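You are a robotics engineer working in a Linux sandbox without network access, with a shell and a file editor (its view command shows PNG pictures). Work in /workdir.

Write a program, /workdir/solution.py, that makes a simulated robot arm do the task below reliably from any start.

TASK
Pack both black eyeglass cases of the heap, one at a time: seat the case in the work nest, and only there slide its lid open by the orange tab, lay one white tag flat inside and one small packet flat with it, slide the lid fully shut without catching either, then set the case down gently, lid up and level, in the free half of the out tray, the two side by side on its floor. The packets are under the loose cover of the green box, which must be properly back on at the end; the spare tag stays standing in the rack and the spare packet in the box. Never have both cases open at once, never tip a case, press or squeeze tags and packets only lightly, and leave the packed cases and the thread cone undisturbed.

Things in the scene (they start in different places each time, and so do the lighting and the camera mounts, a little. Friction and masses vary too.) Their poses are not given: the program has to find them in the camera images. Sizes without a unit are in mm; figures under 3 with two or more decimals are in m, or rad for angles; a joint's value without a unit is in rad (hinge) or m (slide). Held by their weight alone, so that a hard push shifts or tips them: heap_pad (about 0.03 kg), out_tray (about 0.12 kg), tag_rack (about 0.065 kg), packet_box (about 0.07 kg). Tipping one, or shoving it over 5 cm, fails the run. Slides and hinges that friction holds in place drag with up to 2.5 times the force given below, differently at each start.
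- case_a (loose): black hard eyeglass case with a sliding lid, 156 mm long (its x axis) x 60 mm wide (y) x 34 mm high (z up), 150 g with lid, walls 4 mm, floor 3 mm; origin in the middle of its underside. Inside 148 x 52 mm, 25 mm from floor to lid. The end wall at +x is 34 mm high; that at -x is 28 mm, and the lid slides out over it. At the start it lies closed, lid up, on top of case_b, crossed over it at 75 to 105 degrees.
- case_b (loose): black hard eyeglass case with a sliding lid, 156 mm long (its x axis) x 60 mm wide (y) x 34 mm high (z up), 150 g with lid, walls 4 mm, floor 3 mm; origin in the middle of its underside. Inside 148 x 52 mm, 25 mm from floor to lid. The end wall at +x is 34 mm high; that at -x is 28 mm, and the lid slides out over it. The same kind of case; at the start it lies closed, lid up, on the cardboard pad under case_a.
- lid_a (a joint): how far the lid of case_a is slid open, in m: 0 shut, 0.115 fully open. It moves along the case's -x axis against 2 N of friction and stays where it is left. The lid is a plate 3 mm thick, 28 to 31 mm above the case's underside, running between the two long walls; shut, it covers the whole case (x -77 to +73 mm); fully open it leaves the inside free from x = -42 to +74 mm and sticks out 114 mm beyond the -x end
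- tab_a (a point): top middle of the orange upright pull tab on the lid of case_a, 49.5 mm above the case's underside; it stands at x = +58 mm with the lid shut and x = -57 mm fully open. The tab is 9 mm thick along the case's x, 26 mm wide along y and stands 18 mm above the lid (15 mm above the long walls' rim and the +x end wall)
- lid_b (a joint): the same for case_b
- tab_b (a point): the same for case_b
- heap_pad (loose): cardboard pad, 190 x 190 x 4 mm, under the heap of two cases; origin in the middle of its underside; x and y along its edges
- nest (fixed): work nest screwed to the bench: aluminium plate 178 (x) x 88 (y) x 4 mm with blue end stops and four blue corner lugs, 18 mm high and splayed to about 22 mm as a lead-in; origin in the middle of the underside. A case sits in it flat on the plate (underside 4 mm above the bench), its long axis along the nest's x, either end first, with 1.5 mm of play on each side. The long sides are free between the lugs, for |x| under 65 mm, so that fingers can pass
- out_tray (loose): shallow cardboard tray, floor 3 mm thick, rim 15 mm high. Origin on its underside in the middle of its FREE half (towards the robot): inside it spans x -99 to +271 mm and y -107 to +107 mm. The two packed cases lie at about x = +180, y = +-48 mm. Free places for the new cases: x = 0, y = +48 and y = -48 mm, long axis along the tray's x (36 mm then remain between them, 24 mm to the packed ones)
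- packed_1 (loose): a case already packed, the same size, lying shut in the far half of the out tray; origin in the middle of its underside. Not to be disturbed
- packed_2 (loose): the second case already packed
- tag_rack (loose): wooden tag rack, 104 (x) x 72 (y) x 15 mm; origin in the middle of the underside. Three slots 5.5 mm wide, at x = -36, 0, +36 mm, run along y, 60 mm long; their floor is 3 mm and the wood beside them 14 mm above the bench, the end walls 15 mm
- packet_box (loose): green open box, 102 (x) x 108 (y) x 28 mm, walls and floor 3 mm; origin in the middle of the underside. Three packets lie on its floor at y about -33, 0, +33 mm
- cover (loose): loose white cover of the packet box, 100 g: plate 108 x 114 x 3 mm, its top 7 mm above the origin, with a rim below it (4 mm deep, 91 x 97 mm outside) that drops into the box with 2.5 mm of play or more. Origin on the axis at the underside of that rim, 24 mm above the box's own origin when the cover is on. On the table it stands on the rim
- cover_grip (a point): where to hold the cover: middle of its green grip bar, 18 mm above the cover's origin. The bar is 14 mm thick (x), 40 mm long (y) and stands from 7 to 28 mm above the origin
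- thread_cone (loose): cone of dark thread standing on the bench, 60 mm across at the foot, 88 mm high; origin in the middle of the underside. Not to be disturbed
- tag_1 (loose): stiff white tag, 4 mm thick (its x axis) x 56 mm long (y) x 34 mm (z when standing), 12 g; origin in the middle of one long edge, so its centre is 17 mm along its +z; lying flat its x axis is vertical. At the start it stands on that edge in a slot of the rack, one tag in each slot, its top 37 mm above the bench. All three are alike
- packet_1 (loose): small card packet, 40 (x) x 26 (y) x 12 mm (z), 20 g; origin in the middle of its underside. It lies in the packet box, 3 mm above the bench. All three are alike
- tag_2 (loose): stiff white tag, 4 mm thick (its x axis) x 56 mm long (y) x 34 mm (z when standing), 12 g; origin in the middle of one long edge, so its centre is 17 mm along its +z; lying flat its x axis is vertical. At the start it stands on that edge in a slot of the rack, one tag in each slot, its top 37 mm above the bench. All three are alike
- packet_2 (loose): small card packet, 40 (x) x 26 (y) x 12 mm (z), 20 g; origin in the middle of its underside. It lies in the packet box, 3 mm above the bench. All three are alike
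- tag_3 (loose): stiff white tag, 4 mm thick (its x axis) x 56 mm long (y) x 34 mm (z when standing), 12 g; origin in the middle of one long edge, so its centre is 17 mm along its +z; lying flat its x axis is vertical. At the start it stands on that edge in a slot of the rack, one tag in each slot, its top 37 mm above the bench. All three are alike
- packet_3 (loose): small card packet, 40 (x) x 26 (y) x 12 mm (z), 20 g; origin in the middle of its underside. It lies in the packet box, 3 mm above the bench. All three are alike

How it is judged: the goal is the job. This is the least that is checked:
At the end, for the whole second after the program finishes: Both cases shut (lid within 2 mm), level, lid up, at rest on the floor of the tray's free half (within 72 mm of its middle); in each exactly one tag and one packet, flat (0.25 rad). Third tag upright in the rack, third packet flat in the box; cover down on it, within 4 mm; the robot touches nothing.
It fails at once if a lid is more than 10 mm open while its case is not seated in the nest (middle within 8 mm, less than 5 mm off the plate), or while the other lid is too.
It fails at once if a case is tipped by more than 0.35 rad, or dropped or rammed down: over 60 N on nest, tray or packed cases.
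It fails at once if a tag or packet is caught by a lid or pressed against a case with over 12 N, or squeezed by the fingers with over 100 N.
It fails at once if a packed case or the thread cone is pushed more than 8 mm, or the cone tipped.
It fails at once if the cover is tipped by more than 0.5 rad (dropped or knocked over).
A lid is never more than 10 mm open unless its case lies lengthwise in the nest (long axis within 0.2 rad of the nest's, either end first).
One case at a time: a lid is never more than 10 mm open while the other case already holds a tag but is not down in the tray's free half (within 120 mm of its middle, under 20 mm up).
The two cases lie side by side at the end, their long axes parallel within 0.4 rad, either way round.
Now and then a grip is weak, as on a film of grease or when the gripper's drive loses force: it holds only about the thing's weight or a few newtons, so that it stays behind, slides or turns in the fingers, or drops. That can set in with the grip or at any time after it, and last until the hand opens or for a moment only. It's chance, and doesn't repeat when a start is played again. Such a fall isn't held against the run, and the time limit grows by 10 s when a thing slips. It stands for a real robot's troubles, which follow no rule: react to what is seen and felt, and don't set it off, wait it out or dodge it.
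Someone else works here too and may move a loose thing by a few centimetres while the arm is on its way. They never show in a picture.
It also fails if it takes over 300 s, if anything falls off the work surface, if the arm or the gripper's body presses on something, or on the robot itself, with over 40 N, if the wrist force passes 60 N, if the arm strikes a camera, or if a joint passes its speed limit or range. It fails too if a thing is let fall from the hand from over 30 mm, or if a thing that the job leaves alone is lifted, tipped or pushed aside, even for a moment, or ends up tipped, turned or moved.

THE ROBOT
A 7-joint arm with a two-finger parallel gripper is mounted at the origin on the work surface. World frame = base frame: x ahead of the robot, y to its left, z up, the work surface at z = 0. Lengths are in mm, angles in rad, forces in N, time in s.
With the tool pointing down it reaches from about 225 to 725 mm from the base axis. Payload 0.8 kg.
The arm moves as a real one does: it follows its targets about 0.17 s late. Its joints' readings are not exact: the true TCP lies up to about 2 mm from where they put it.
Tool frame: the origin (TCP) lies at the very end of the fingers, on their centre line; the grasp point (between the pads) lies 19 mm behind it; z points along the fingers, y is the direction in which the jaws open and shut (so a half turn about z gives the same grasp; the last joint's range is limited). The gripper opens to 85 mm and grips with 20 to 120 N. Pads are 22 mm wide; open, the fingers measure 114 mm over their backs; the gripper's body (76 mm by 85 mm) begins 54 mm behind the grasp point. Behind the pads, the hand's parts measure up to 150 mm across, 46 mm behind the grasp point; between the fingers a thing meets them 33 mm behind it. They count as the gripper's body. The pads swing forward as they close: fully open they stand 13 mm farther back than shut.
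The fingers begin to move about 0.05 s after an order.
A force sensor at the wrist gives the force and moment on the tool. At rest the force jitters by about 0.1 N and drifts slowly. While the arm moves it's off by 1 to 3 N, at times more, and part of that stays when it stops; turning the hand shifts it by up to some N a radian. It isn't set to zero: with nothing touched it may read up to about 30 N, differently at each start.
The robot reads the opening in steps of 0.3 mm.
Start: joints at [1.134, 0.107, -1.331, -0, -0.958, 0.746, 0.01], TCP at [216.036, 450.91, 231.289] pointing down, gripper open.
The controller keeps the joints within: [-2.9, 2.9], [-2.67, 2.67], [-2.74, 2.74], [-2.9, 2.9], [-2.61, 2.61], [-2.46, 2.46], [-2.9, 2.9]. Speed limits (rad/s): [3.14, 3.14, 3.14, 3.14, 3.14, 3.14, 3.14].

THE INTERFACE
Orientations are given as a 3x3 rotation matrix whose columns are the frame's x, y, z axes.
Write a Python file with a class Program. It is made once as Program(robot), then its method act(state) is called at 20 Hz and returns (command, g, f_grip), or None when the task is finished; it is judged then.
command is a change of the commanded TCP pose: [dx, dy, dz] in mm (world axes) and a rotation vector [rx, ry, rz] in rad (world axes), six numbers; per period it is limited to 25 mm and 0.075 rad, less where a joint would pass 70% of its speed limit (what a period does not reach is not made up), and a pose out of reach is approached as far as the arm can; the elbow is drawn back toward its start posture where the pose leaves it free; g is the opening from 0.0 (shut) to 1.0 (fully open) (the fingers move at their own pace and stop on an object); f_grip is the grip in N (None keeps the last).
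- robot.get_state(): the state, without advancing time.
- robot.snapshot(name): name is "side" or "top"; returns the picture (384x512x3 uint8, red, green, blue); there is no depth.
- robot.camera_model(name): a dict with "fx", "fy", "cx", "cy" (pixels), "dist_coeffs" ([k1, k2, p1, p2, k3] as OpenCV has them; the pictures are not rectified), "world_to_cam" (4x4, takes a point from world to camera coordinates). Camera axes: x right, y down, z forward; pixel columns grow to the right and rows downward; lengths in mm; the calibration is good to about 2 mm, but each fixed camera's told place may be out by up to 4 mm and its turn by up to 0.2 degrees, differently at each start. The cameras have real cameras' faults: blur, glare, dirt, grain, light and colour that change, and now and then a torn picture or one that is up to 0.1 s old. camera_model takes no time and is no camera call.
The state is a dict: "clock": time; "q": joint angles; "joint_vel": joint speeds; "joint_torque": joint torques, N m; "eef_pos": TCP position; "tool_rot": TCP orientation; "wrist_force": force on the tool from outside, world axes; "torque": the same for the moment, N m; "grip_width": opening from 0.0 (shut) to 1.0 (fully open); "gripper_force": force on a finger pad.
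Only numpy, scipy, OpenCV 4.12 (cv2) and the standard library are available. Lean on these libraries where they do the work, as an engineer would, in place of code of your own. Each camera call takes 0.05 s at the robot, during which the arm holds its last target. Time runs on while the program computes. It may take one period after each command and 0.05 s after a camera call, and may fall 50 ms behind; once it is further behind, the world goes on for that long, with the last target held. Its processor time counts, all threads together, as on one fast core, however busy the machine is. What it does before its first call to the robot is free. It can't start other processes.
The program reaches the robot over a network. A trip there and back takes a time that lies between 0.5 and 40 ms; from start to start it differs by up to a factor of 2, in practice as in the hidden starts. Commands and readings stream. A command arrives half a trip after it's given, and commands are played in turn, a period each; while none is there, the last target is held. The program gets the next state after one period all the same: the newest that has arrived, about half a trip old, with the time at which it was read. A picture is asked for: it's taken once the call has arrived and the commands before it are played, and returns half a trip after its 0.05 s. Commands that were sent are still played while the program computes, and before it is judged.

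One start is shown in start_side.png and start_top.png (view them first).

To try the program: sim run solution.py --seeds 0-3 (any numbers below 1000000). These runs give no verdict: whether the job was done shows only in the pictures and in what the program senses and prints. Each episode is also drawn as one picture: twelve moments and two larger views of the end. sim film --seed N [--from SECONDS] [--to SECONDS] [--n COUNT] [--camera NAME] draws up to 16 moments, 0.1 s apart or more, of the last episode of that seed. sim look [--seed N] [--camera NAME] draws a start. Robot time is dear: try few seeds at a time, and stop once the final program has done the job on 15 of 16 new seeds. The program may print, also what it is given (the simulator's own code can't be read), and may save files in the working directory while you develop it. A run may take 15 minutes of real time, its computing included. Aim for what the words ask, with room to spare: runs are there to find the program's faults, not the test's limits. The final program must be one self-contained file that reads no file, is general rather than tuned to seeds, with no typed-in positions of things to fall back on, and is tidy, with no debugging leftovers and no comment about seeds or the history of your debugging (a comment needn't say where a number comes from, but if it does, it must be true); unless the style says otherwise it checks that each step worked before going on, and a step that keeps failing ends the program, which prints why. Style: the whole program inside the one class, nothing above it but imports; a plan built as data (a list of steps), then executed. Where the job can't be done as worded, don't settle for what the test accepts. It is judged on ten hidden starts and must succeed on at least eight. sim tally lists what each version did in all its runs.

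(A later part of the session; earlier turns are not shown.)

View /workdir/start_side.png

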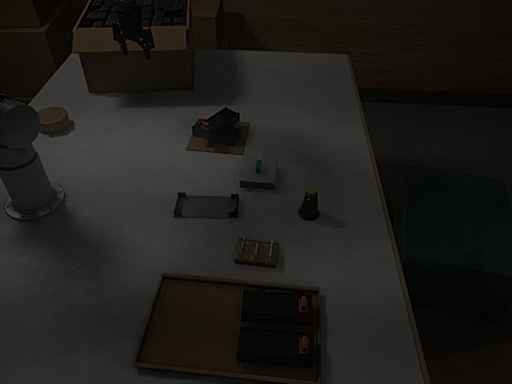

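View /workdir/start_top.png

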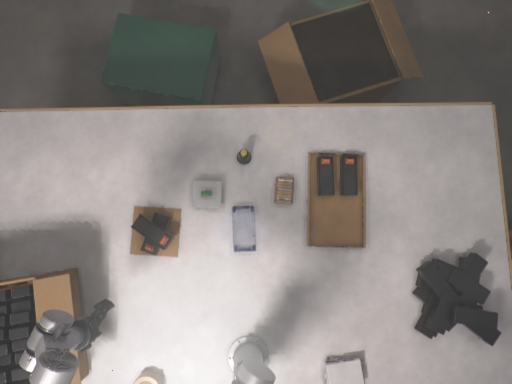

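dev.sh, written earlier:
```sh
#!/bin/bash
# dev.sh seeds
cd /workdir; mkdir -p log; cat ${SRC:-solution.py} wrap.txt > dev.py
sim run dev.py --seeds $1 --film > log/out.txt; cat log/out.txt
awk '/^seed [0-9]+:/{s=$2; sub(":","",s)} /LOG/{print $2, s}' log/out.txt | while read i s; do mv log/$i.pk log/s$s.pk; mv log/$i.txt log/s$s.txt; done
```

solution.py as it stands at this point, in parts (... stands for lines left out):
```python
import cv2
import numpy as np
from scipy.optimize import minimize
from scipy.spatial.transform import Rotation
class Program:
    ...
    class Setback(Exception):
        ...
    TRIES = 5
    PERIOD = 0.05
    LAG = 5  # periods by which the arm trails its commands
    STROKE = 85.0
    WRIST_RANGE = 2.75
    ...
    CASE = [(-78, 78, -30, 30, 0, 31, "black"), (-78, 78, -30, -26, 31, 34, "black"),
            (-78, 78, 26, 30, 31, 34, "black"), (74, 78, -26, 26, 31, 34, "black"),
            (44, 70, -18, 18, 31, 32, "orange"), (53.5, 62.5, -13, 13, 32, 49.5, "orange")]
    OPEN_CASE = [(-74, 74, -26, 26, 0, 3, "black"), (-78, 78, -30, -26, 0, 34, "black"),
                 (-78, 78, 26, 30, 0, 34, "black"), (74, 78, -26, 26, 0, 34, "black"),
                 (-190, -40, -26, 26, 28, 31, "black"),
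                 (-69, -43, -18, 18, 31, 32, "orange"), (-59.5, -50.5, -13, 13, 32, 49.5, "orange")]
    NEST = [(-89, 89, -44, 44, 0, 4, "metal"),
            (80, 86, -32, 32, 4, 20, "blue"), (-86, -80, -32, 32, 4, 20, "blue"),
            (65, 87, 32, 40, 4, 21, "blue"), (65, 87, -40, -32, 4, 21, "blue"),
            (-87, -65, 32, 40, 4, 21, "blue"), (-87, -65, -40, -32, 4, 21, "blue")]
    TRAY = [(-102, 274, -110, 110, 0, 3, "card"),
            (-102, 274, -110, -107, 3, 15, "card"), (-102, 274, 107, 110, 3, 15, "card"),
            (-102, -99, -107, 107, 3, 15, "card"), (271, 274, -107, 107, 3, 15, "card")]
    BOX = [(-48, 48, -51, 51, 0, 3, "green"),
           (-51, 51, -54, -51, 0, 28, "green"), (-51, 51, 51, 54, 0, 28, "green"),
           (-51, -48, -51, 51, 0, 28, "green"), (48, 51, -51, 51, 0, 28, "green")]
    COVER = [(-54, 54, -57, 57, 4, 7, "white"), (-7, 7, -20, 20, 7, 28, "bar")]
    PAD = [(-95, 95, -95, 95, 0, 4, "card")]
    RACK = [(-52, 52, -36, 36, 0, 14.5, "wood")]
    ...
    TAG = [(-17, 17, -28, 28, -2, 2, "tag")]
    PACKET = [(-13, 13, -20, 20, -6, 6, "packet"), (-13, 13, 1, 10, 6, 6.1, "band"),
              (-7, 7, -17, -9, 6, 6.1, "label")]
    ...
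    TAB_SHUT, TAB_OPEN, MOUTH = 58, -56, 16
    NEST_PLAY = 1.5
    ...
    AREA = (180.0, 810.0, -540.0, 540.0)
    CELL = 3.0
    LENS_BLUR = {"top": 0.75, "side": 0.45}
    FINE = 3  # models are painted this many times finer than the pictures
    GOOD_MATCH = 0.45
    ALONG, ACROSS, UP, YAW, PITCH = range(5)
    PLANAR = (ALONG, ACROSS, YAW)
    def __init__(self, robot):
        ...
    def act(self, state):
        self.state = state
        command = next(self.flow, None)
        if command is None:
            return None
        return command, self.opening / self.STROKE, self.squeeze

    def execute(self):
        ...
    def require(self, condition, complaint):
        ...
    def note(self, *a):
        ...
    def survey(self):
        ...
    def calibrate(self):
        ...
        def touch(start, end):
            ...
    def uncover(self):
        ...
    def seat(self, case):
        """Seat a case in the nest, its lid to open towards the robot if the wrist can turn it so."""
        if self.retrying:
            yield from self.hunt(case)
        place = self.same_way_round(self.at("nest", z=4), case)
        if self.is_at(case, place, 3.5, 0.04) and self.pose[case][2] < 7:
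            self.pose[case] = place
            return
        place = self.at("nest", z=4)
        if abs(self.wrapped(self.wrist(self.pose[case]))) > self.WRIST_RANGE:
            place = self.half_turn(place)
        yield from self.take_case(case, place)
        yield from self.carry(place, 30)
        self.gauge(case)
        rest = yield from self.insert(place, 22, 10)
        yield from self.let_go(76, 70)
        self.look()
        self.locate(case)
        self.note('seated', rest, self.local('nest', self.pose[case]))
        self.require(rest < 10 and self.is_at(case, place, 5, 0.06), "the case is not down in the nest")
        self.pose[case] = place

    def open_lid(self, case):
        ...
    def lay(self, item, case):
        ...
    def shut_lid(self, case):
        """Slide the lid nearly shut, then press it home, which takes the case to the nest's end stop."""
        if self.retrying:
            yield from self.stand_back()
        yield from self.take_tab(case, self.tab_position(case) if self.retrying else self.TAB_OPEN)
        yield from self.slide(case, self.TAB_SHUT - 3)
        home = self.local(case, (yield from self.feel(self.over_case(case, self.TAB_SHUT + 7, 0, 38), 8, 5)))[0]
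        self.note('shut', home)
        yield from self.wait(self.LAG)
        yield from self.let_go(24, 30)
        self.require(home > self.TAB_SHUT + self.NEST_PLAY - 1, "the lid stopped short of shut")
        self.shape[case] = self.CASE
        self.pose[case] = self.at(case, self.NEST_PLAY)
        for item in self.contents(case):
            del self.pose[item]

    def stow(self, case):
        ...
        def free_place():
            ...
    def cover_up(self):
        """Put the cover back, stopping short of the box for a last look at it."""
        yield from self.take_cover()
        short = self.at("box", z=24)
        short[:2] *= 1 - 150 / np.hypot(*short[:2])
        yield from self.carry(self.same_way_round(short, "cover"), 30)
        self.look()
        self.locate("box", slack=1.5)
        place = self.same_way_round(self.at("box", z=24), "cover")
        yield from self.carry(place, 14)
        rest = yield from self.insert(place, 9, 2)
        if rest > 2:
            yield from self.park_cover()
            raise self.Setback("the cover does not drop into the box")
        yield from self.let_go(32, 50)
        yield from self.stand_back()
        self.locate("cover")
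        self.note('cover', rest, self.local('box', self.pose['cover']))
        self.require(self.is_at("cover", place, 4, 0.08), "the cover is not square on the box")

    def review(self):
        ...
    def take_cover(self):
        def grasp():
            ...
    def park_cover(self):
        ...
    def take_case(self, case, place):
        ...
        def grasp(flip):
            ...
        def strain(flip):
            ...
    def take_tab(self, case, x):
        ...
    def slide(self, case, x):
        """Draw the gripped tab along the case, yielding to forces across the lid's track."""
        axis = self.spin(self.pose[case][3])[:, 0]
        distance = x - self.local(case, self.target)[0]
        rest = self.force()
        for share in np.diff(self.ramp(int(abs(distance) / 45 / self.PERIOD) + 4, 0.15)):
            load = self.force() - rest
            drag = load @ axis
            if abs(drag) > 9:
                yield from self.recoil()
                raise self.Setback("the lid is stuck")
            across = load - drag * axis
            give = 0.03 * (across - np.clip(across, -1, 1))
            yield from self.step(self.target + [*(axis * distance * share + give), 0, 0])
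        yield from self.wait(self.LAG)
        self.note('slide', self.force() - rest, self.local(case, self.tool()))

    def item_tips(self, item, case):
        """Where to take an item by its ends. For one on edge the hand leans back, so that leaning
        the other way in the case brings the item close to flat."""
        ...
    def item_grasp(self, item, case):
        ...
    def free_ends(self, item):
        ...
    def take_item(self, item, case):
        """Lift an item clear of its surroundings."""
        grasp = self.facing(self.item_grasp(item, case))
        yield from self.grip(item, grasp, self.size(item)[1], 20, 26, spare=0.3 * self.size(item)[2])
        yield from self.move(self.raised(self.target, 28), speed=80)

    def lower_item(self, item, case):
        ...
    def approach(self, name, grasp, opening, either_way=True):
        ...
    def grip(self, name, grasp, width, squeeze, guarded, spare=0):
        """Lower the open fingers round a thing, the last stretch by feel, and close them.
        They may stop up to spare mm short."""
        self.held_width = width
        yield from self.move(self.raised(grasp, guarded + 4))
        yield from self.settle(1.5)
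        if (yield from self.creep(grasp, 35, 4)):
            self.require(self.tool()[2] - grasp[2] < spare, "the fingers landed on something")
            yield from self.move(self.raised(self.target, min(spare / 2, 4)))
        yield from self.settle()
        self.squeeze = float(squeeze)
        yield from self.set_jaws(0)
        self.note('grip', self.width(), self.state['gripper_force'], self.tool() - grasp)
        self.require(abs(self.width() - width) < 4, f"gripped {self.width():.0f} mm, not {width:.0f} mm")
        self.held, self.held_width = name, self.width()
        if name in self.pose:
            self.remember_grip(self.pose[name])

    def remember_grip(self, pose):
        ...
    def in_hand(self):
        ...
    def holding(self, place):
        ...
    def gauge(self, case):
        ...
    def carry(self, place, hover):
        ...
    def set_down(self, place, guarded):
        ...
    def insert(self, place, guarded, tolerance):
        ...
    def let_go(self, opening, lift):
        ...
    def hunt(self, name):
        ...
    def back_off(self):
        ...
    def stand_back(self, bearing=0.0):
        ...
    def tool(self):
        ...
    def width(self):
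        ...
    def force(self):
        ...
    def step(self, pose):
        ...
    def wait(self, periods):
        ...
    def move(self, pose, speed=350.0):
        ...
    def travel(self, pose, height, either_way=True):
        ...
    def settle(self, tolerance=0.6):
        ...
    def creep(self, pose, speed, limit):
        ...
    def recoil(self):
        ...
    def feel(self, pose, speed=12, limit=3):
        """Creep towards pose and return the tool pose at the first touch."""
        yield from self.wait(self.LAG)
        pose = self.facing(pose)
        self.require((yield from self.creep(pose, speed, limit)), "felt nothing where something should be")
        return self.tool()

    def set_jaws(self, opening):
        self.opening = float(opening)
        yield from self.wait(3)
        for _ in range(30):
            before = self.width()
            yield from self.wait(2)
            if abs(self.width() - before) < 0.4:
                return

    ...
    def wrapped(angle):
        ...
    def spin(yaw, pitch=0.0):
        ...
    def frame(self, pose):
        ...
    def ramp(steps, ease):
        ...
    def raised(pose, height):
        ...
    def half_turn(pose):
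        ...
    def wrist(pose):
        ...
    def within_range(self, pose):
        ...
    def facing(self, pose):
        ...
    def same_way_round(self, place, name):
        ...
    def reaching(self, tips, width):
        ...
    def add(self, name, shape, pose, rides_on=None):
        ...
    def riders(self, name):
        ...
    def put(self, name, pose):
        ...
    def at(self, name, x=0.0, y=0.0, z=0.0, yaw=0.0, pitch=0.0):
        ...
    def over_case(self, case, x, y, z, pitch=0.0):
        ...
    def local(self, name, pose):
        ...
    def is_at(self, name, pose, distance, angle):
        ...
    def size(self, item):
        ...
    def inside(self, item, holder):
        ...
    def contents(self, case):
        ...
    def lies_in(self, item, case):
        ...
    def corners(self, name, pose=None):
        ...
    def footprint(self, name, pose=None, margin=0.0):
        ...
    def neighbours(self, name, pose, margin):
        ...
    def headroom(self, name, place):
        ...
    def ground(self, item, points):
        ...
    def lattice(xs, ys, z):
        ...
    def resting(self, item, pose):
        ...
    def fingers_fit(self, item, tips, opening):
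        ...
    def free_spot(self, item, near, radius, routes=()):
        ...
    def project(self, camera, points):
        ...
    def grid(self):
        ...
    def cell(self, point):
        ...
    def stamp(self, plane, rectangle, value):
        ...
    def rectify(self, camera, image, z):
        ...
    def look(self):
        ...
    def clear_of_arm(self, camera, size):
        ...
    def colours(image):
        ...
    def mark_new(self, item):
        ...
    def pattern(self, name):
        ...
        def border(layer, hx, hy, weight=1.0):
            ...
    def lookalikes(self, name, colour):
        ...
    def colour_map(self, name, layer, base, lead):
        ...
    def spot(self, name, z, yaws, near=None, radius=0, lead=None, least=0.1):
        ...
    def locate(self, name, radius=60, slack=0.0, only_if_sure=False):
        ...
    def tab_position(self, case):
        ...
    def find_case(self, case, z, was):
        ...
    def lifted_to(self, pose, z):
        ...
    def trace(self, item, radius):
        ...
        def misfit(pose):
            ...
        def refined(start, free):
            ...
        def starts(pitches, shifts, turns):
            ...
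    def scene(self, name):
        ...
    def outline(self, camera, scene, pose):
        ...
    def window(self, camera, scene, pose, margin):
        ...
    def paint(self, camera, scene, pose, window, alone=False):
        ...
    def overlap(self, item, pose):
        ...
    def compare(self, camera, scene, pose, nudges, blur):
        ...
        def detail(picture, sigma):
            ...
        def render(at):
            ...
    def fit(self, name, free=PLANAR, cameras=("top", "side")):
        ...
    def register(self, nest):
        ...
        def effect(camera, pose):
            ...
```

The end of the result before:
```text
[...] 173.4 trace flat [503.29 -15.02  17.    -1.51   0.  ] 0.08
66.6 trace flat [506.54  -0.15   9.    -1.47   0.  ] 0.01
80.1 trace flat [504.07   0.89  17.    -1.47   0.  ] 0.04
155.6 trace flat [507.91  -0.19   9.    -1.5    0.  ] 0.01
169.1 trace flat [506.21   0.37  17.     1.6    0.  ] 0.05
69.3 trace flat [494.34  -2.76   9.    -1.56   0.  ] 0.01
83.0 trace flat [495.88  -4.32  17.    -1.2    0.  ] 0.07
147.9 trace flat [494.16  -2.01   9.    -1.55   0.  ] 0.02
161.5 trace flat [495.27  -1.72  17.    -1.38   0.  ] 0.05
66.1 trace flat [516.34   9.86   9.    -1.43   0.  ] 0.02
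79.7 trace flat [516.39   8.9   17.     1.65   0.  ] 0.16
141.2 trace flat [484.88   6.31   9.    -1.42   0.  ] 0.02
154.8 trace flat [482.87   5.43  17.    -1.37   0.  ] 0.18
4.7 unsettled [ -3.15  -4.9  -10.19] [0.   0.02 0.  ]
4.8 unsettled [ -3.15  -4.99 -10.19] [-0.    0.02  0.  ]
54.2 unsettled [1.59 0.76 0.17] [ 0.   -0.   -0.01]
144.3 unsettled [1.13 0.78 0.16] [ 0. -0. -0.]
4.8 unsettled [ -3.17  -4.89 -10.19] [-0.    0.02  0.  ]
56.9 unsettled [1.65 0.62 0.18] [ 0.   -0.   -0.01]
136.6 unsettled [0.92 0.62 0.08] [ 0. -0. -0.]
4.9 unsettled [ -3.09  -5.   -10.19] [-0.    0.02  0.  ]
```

```bash
cd /workdir; python3 - <<'E'
import pickle,numpy as np
np.set_printoptions(precision=2,suppress=True,linewidth=170)
for s in '6789':
  L=pickle.load(open(f'/workdir/log/s{s}/L.pk','rb'))
  F=np.array([l[0]['wrist_force'] for l in L]);d=np.linalg.norm(F-np.median(F,0),axis=1)
  print(s,[(round(L[i][0]['clock'],1),round(float(d[i])),round(L[i][0]['grip_width']*85)) for i in range(1,len(d)-1) if d[i]>9 and d[i]>=max(d[max(i-8,0):i+8])])
for st,t,o in L:
    if 112.9<st['clock']<114.3: print('%.2f'%st['clock'],t,st['eef_pos'],st['wrist_force'],st['torque'],'%.1f %.1f'%(st['grip_width']*85,st['gripper_force']))
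E
sim tally | tail -4
```

View /workdir/pics/film_35_9.png

```text
6 [(6.7, 10, 0), (29.9, 11, 59), (80.7, 9, 8), (84.9, 9, 8), (91.6, 12, 59), (100.8, 33, 59), (110.6, 31, 59), (176.5, 10, 8), (180.6, 9, 8), (187.3, 14, 59)]
7 [(6.8, 11, 0), (32.0, 12, 59), (83.3, 10, 8), (87.3, 10, 8), (94.0, 18, 59), (103.2, 36, 59), (172.4, 9, 8), (176.5, 9, 8), (183.4, 17, 59)]
8 [(6.8, 10, 0), (33.9, 12, 59), (74.1, 10, 39), (164.7, 10, 8), (168.8, 10, 8), (175.5, 12, 59)]
9 [(6.9, 10, 0), (32.6, 11, 59), (82.8, 10, 8), (86.8, 9, 8), (109.1, 21, 59), (119.3, 9, 8), (176.5, 9, 59)]
112.94 [501.12   7.29  24.95   0.13  -0.  ] [501.25   7.35  29.51] [-5.31 -3.26 -8.6 ] [-0.06 -0.14  0.1 ] 58.6 61.5
112.99 [501.12   7.29  23.89   0.13  -0.  ] [501.06   7.34  28.52] [-5.54 -2.76 -8.96] [-0.09 -0.12  0.1 ] 58.6 61.5
113.04 [501.12   7.29  22.84   0.13  -0.  ] [500.85   7.34  27.44] [-5.24 -3.25 -9.08] [-0.08 -0.13  0.11] 58.6 61.5
113.09 [501.12   7.29  21.78   0.13  -0.  ] [500.78   7.35  26.36] [-5.41 -3.36 -8.99] [-0.07 -0.15  0.11] 58.6 61.5
113.14 [501.12   7.29  20.73   0.13  -0.  ] [500.8    7.33  25.33] [-5.44 -3.15 -8.9 ] [-0.07 -0.14  0.1 ] 58.6 61.5
113.19 [501.12   7.29  19.67   0.13  -0.  ] [500.85   7.33  24.31] [-5.43 -3.46 -9.03] [-0.07 -0.12  0.11] 58.6 61.5
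113.24 [501.12   7.29  18.61   0.13  -0.  ] [500.87   7.34  23.28] [-5.23 -3.35 -8.9 ] [-0.07 -0.12  0.12] 58.6 61.5
113.29 [501.12   7.29  17.56   0.13  -0.  ] [500.86   7.34  22.23] [-5.61 -3.64 -9.04] [-0.07 -0.13  0.1 ] 58.6 61.5
113.34 [501.12   7.29  16.5    0.13  -0.  ] [500.85   7.33  21.17] [-5.58 -3.84 -9.11] [-0.08 -0.14  0.11] 58.6 61.5
113.39 [501.12   7.29  15.45   0.13  -0.  ] [500.85   7.34  20.12] [-5.67 -3.61 -8.89] [-0.07 -0.14  0.12] 58.6 61.5
113.44 [501.12   7.29  14.39   0.13  -0.  ] [500.86   7.34  19.08] [-5.46 -3.53 -8.68] [-0.06 -0.15  0.11] 58.6 61.5
113.49 [501.12   7.29  13.34   0.13  -0.  ] [500.87   7.33  18.03] [-5.56 -3.39 -8.82] [-0.06 -0.15  0.13] 58.6 61.5
113.54 [501.12   7.29  12.28   0.13  -0.  ] [500.88   7.33  16.98] [-5.6  -3.44 -8.45] [-0.09 -0.14  0.11] 58.6 61.5
113.59 [501.12   7.29  11.23   0.13  -0.  ] [500.88   7.34  15.93] [-5.36 -3.58 -8.46] [-0.06 -0.13  0.12] 58.6 61.5
113.64 [501.12   7.29  11.23   0.13  -0.  ] [500.88   7.34  14.88] [-5.34 -3.26 -7.82] [-0.07 -0.11  0.13] 58.6 61.7
113.69 [501.12   7.29  11.23   0.13  -0.  ] [500.97   7.34  14.43] [-5.67 -3.38 -4.58] [-0.    0.19  0.11] 58.6 62.1
113.74 [501.03   7.38  14.     0.13  -0.  ] [501.03   7.38  14.25] [-6.06 -3.19 -3.34] [-0.01  0.32  0.12] 58.6 62.3
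113.79 [501.03   7.38  14.     0.13  -0.  ] [501.12   7.37  13.97] [-5.85 -3.35 -1.  ] [0.05 0.5  0.11] 58.6 62.6
113.84 [501.03   7.38  14.     0.13  -0.  ] [501.1    7.37  14.02] [-5.91 -3.31 -1.27] [0.05 0.52 0.11] 58.6 62.6
113.89 [501.03   7.38  14.     0.13  -0.  ] [502.07   7.44  13.24] [-4.27 -3.02 -7.51] [-0.08 -0.23  0.11] 64.3 0.0
113.94 [501.03   7.38  14.     0.13  -0.  ] [501.06   7.28  12.5 ] [-4.96 -3.54 -8.47] [-0.07 -0.15  0.12] 71.4 0.0
113.99 [501.03   7.38  14.     0.13  -0.  ] [500.73   7.23  12.75] [-6.46 -3.57 -7.29] [-0.1  -0.07  0.11] 75.8 0.0
114.04 [501.03   7.38  14.     0.13  -0.  ] [502.07   7.43  13.12] [-4.2  -2.61 -7.51] [-0.05 -0.21  0.11] 76.1 0.0
114.09 [501.03   7.38  14.     0.13  -0.  ] [500.98   7.33  13.04] [-6.12 -3.39 -7.24] [-0.06 -0.1   0.1 ] 76.1 0.0
114.14 [501.03   7.38  14.28   0.13  -0.  ] [500.66   7.27  12.76] [-5.89 -3.37 -7.82] [-0.07 -0.1   0.1 ] 76.1 0.0
114.19 [501.03   7.38  16.13   0.13  -0.  ] [500.81   7.35  13.01] [-5.64 -3.22 -7.4 ] [-0.09 -0.13  0.12] 76.1 0.0
114.24 [501.03   7.38  18.82   0.13  -0.  ] [501.09   7.37  13.46] [-5.48 -3.49 -7.33] [-0.07 -0.16  0.12] 76.1 0.0
114.29 [501.03   7.38  21.5    0.13  -0.  ] [500.81   7.28  13.77] [-4.96 -3.5  -7.59] [-0.08 -0.16  0.11] 76.1 0.0
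version 9, dev.py: 2 runs, on seeds 4-5; peak wrist force 13 N, highest fall 37 mm, largest shift of a thing to be left alone 0 mm
version 10, dev.py: 2 runs, on seeds 4-5; peak wrist force 24 N, highest fall 66 mm, largest shift of a thing to be left alone 0 mm
version 11, dev.py: 4 runs, on seeds 6-9; peak wrist force 10 N, highest fall 1 mm, largest shift of a thing to be left alone 2 mm
The program as it stands hasn't run.
```

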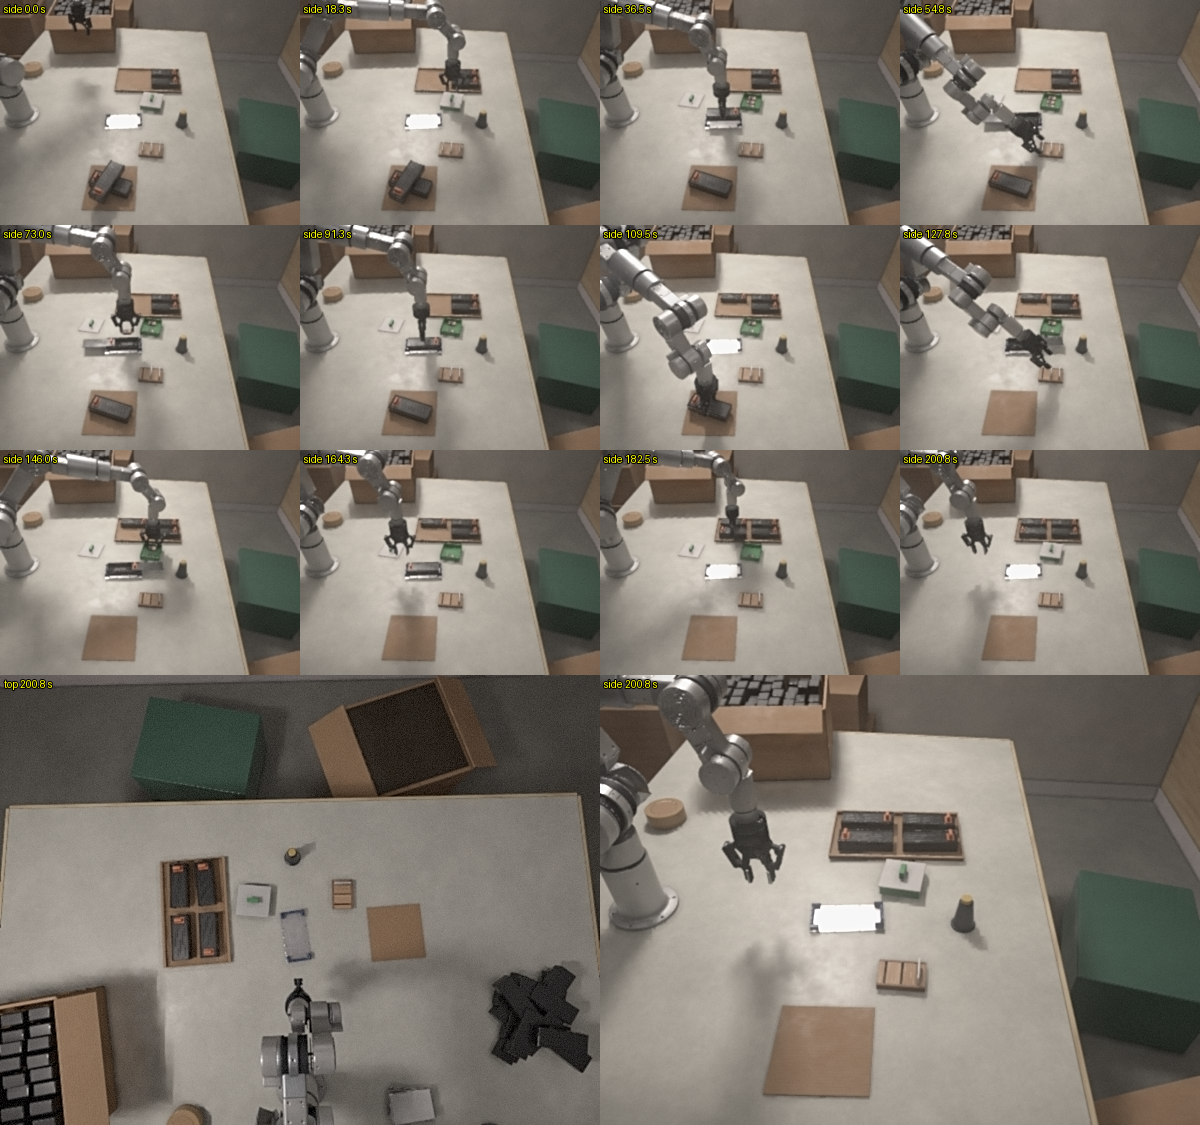

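```bash
cd /workdir; grep -E 'locate (rack|box|tray)' log/s[6-9].txt | awk '{print}' | cut -c5-90 | column -c 200; python3 - <<'E'
import pickle,numpy as np,re
np.set_printoptions(precision=2,suppress=True,linewidth=170)
L=pickle.load(open(f'/workdir/log/s8/L.pk','rb'))
t0=[float(l.split()[0]) for l in open('/workdir/log/s8.txt') if 'grip 5' in l and ' 20.' in l or 'grip 5' in l and ' 21.' in l][0]
for st,t,o in L:
    if t0-.6<st['clock']<t0+1: print('%.2f'%st['clock'],t[:3],st['eef_pos'],st['wrist_force'],'%.1f %.1f'%(st['grip_width']*85,st['gripper_force']))
E
```

```text
58.11 [605.   165.29  21.66] [605.2  165.24  27.49] [-0.04  0.96  7.41] 69.0 0.0
58.16 [605.   165.29  21.66] [605.2  165.26  25.83] [-0.1   0.75  7.77] 69.0 0.0
58.21 [605.   165.29  21.66] [605.05 165.22  24.2 ] [-0.15  1.29  7.11] 69.0 0.0
58.26 [605.   165.29  21.66] [604.82 165.02  22.98] [-0.18  0.75  6.65] 69.0 0.0
58.31 [605.   165.29  21.66] [604.82 164.93  22.41] [-0.24  0.67  7.06] 69.0 0.0
58.36 [605.   165.29  21.66] [605.   165.09  22.33] [-0.28  0.55  7.15] 69.0 0.0
58.41 [605.   165.29  21.66] [605.18 165.31  22.39] [-0.43  0.97  7.63] 69.0 0.0
58.46 [605.   165.29  21.66] [605.22 165.37  22.38] [-0.2   0.68  7.36] 63.2 0.0
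58.51 [605.   165.29  21.66] [605.17 165.11  22.31] [-0.23  0.74  7.58] 56.1 0.0
58.56 [605.   165.29  21.66] [605.57 165.31  22.78] [0.13 0.71 7.96] 53.9 21.1
58.61 [605.   165.29  21.66] [605.43 165.47  22.6 ] [-0.65  0.68  8.88] 53.9 20.7
58.66 [605.   165.29  21.66] [605.5  165.44  22.63] [-0.52  1.13  8.48] 53.9 20.9
58.71 [605.   165.29  21.86] [605.49 165.45  22.63] [-0.54  0.56  8.23] 53.9 20.9
58.76 [605.   165.29  23.42] [605.52 165.45  22.62] [-0.38  0.59  8.58] 53.9 20.9
58.81 [605.   165.29  26.56] [605.53 165.45  22.62] [-0.43  0.7   8.58] 53.9 20.9
58.86 [605.   165.29  30.2 ] [605.51 165.46  22.61] [-0.58  0.64  8.72] 53.9 20.9
58.91 [605.   165.29  33.84] [605.25 165.5   22.62] [0.37 0.39 8.02] 53.9 20.9
58.96 [605.   165.29  37.48] [604.07 165.31  22.76] [0.01 1.01 7.21] 53.9 21.1
59.01 [605.   165.29  41.12] [603.02 164.54  23.98] [0.04 0.86 6.65] 53.9 21.1
59.06 [605.   165.29  44.76] [602.76 163.8   26.85] [-0.22  0.33  6.04] 53.9 21.1
59.11 [605.   165.29  47.9 ] [603.15 164.23  30.84] [-0.49  0.48  6.65] 53.9 21.1
59.16 [605.   165.29  49.46] [603.88 165.21  35.37] [-0.07  1.13  7.32] 53.9 21.2
59.21 [605.   165.29  49.66] [604.51 165.62  39.83] [-0.09  0.89  6.8 ] 53.9 21.2
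59.26 [605.   165.29  50.33] [604.88 165.73  43.67] [-0.08  0.82  7.62] 53.9 21.2
59.31 [605.   165.29  54.83] [605.13 166.05  46.55] [-0.18  0.41  7.92] 53.9 21.2
59.36 [605.   165.29  61.33] [605.18 166.22  48.33] [0.22 0.75 7.82] 53.9 21.2
59.41 [605.   165.29  67.83] [604.63 165.72  49.34] [0.33 0.82 7.37] 53.9 21.2
59.46 [605.   165.29  74.33] [603.71 164.69  50.95] [-0.23  0.6   6.43] 53.9 21.2
59.51 [605.   165.29  80.83] [603.39 163.99  54.62] [-1.14  0.81  6.47] 53.9 21.2
59.56 [605.   165.29  85.33] [603.95 164.23  60.4 ] [0.03 1.05 6.62] 53.9 21.2
59.61 [605.   165.29  86.  ] [604.72 164.88  67.1 ] [-0.76  1.18  7.19] 53.9 21.2
59.66 [605.   165.28  86.  ] [605.21 165.2   73.57] [-0.44  1.71  8.1 ] 53.9 21.2
bash: column: command not found
```

```bash
cd /workdir; python3 - <<'E'
import re,glob,numpy as np,collections
M=collections.defaultdict(list)
for f in sorted(glob.glob('log/s*.txt')):
    if f in('log/s0.txt','log/s1.txt'):continue
    for l in open(f):
        m=re.match(r'(\S+) locate (\S+) \[(.*)\] (\S+)',l)
        if m:
            v=np.array(m[3].split(),float);M[m[2]].append(float(m[4]))
            if np.hypot(*v[:2])>2.5 or abs(v[3])>.03:print(f,l,end='')
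for k,v in M.items():print(k,np.sort(v)[:5],np.median(v))
E
python3 - <<'E'
s=open('solution.py').read()
def rep(a,b):
    global s
    assert s.count(a)==1,(s.count(a),a)
    s=s.replace(a,b)
rep('''        self.squeeze = float(squeeze)
        yield from self.set_jaws(0)
''','''        yield from self.close_on(width, squeeze)
''')
rep('''    def set_jaws(self, opening):
        self.opening = float(opening)
''','''    def close_on(self, width, squeeze):
        """Close slowly and lightly, so as not to jolt the thing, and only then squeeze."""
        self.squeeze = 20.0
        while self.opening > width - 8:
            self.opening -= 4 if self.opening > width + 10 else 1.5
            yield from self.wait(1)
        self.opening = 0.0
        yield from self.wait(2)
        self.squeeze = float(squeeze)
        yield from self.set_jaws(0)

    def set_jaws(self, opening):
        self.opening = float(opening)
''')
rep("return command, self.opening / self.STROKE, self.squeeze","return command, min(max(self.opening / self.STROKE, 0.0), 1.0), self.squeeze")
rep('''        home = self.local(case, (yield from self.feel(self.over_case(case, self.TAB_SHUT + 7, 0, 38), 8, 5)))[0]
        self.note('shut', home)
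        yield from self.wait(self.LAG)
''','''        yield from self.wait(self.LAG)
        yield from self.creep(self.target + [*(self.spin(self.pose[case][3])[:, 0] * 11), 0, 0], 8, 4.5)
        home = self.local(case, self.tool())[0] - self.TAB_SHUT - self.NEST_PLAY
        self.note('shut', home)
        yield from self.move(self.tool() * [1, 1, 0, 0, 0] + self.target * [0, 0, 1, 1, 1])
        yield from self.wait(self.LAG)
''')
rep('''home > self.TAB_SHUT + self.NEST_PLAY - 1, "the lid stopped short of shut")''','''-1 < home < 3, "the lid has not come to its stop")''')
rep("self.is_at(case, place, 5, 0.06)","self.is_at(case, place, 6, 0.06)")
rep('self.is_at("cover", place, 4, 0.08)','self.is_at("cover", place, 5, 0.08)')
rep('''        yield from self.move(self.raised(self.target, 28), speed=80)
''','''        yield from self.move(self.raised(self.target, 26), speed=45)
''')
open('solution.py','w').write(s)
E
./dev.sh 10-13
```

```text
log/s2.txt 25.9 locate cover [ 2.06 -4.35  0.    0.01  0.  ] 0.70
log/s3.txt 26.0 locate cover [ 1.1  -2.34  0.    0.    0.  ] 0.69
log/s3.txt 26.0 locate box [-2.77 -0.24  0.    0.01  0.  ] 0.70
log/s4.txt 25.6 locate box [-2.63 -0.89  0.   -0.    0.  ] 0.77
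log/s5.txt 25.8 locate cover [ 0.13 -3.89  0.    0.    0.  ] 0.66
log/s5.txt 47.9 locate case_a [-2.47  5.33  0.   -0.05  0.  ] 0.36
log/s6.txt 25.7 locate box [-2.66 -2.66  0.   -0.01  0.  ] 0.72
log/s6.txt 123.3 locate case_b [ 0.41  2.66  0.   -0.02  0.  ] 0.71
log/s7.txt 25.8 locate cover [ 1.2  -3.2   0.    0.01  0.  ] 0.71
log/s7.txt 25.8 locate box [-2.23 -1.41  0.    0.04  0.  ] 0.65
log/s7.txt 192.0 locate case_b [0.23 3.46 0.   0.   0.  ] 0.67
log/s8.txt 26.2 locate box [-3.31 -0.22  0.    0.01  0.  ] 0.65
log/s8.txt 198.7 locate cover [-0.89 -2.7   0.    0.    0.  ] 0.65
log/s9.txt 26.1 locate box [-2.67 -0.58  0.    0.02  0.  ] 0.61
log/s9.txt 40.6 locate case_a [ 0.99  3.12  0.   -0.01  0.  ] 0.74
log/s9.txt 91.2 locate case_a [ 0.11  2.75  0.   -0.    0.  ] 0.71
log/s9.txt 97.4 locate tray [-0.36 -2.65  0.    0.01  0.  ] 0.48
log/s9.txt 102.4 locate case_a [-1.51  3.08  0.   -0.    0.  ] 0.69
log/s9.txt 115.6 locate case_b [-0.91  2.81  0.    0.    0.  ] 0.75
log/s9.txt 173.8 locate case_b [ 0.22  3.27  0.   -0.    0.  ] 0.78
log/s9.txt 184.2 locate case_b [0.1  4.21 0.   0.02 0.  ] 0.48
cover [0.57 0.57 0.58 0.6  0.6 ] 0.69
box [0.47 0.55 0.56 0.57 0.58] 0.68
case_a [0.36 0.39 0.4  0.42 0.43] 0.67
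rack [0.42 0.43 0.45 0.47 0.54] 0.665
packet_2 [0.81 0.82 0.83 0.84 0.85] 0.835
tray [0.35 0.4  0.43 0.44 0.45] 0.475
case_b [0.44 0.46 0.46 0.47 0.47] 0.62
packet_3 [0.82 0.83 0.85 0.87 0.89] 0.86
seed 10: ran (209.77 s, 3.86 s of it while the program computed)
  peaks (forces smoothed over 0.04 s; joint_speed as a share of its limit): {'wrist_N': 10.82, 'joint_speed': 0.67}
  printed:
    Done after 208 s.
    LOG 31539
seed 11: ran (210.21 s, 4.67 s of it while the program computed)
  peaks (forces smoothed over 0.04 s; joint_speed as a share of its limit): {'wrist_N': 10.57, 'joint_speed': 0.5}
  printed:
    Done after 209 s.
    LOG 72855
seed 12: ran (219.74 s, 3.58 s of it while the program computed)
  peaks (forces smoothed over 0.04 s; joint_speed as a share of its limit): {'wrist_N': 9.96, 'joint_speed': 0.5}
  printed:
    117 s, seat case_b: case_b slipped out of the fingers
    Done after 218 s.
    LOG 38720
seed 13: ran (213.79 s, 3.53 s of it while the program computed)
  peaks (forces smoothed over 0.04 s; joint_speed as a share of its limit): {'wrist_N': 10.66, 'joint_speed': 0.44}
  printed:
    169 s, shut_lid case_b: the lid is stuck
    Done after 212 s.
    LOG 23900
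seed 10 drawn, picture: /workdir/pics/film_39_10.png
seed 11 drawn, picture: /workdir/pics/film_39_11.png
seed 12 drawn, picture: /workdir/pics/film_39_12.png
seed 13 drawn, picture: /workdir/pics/film_39_13.png
4 run
```

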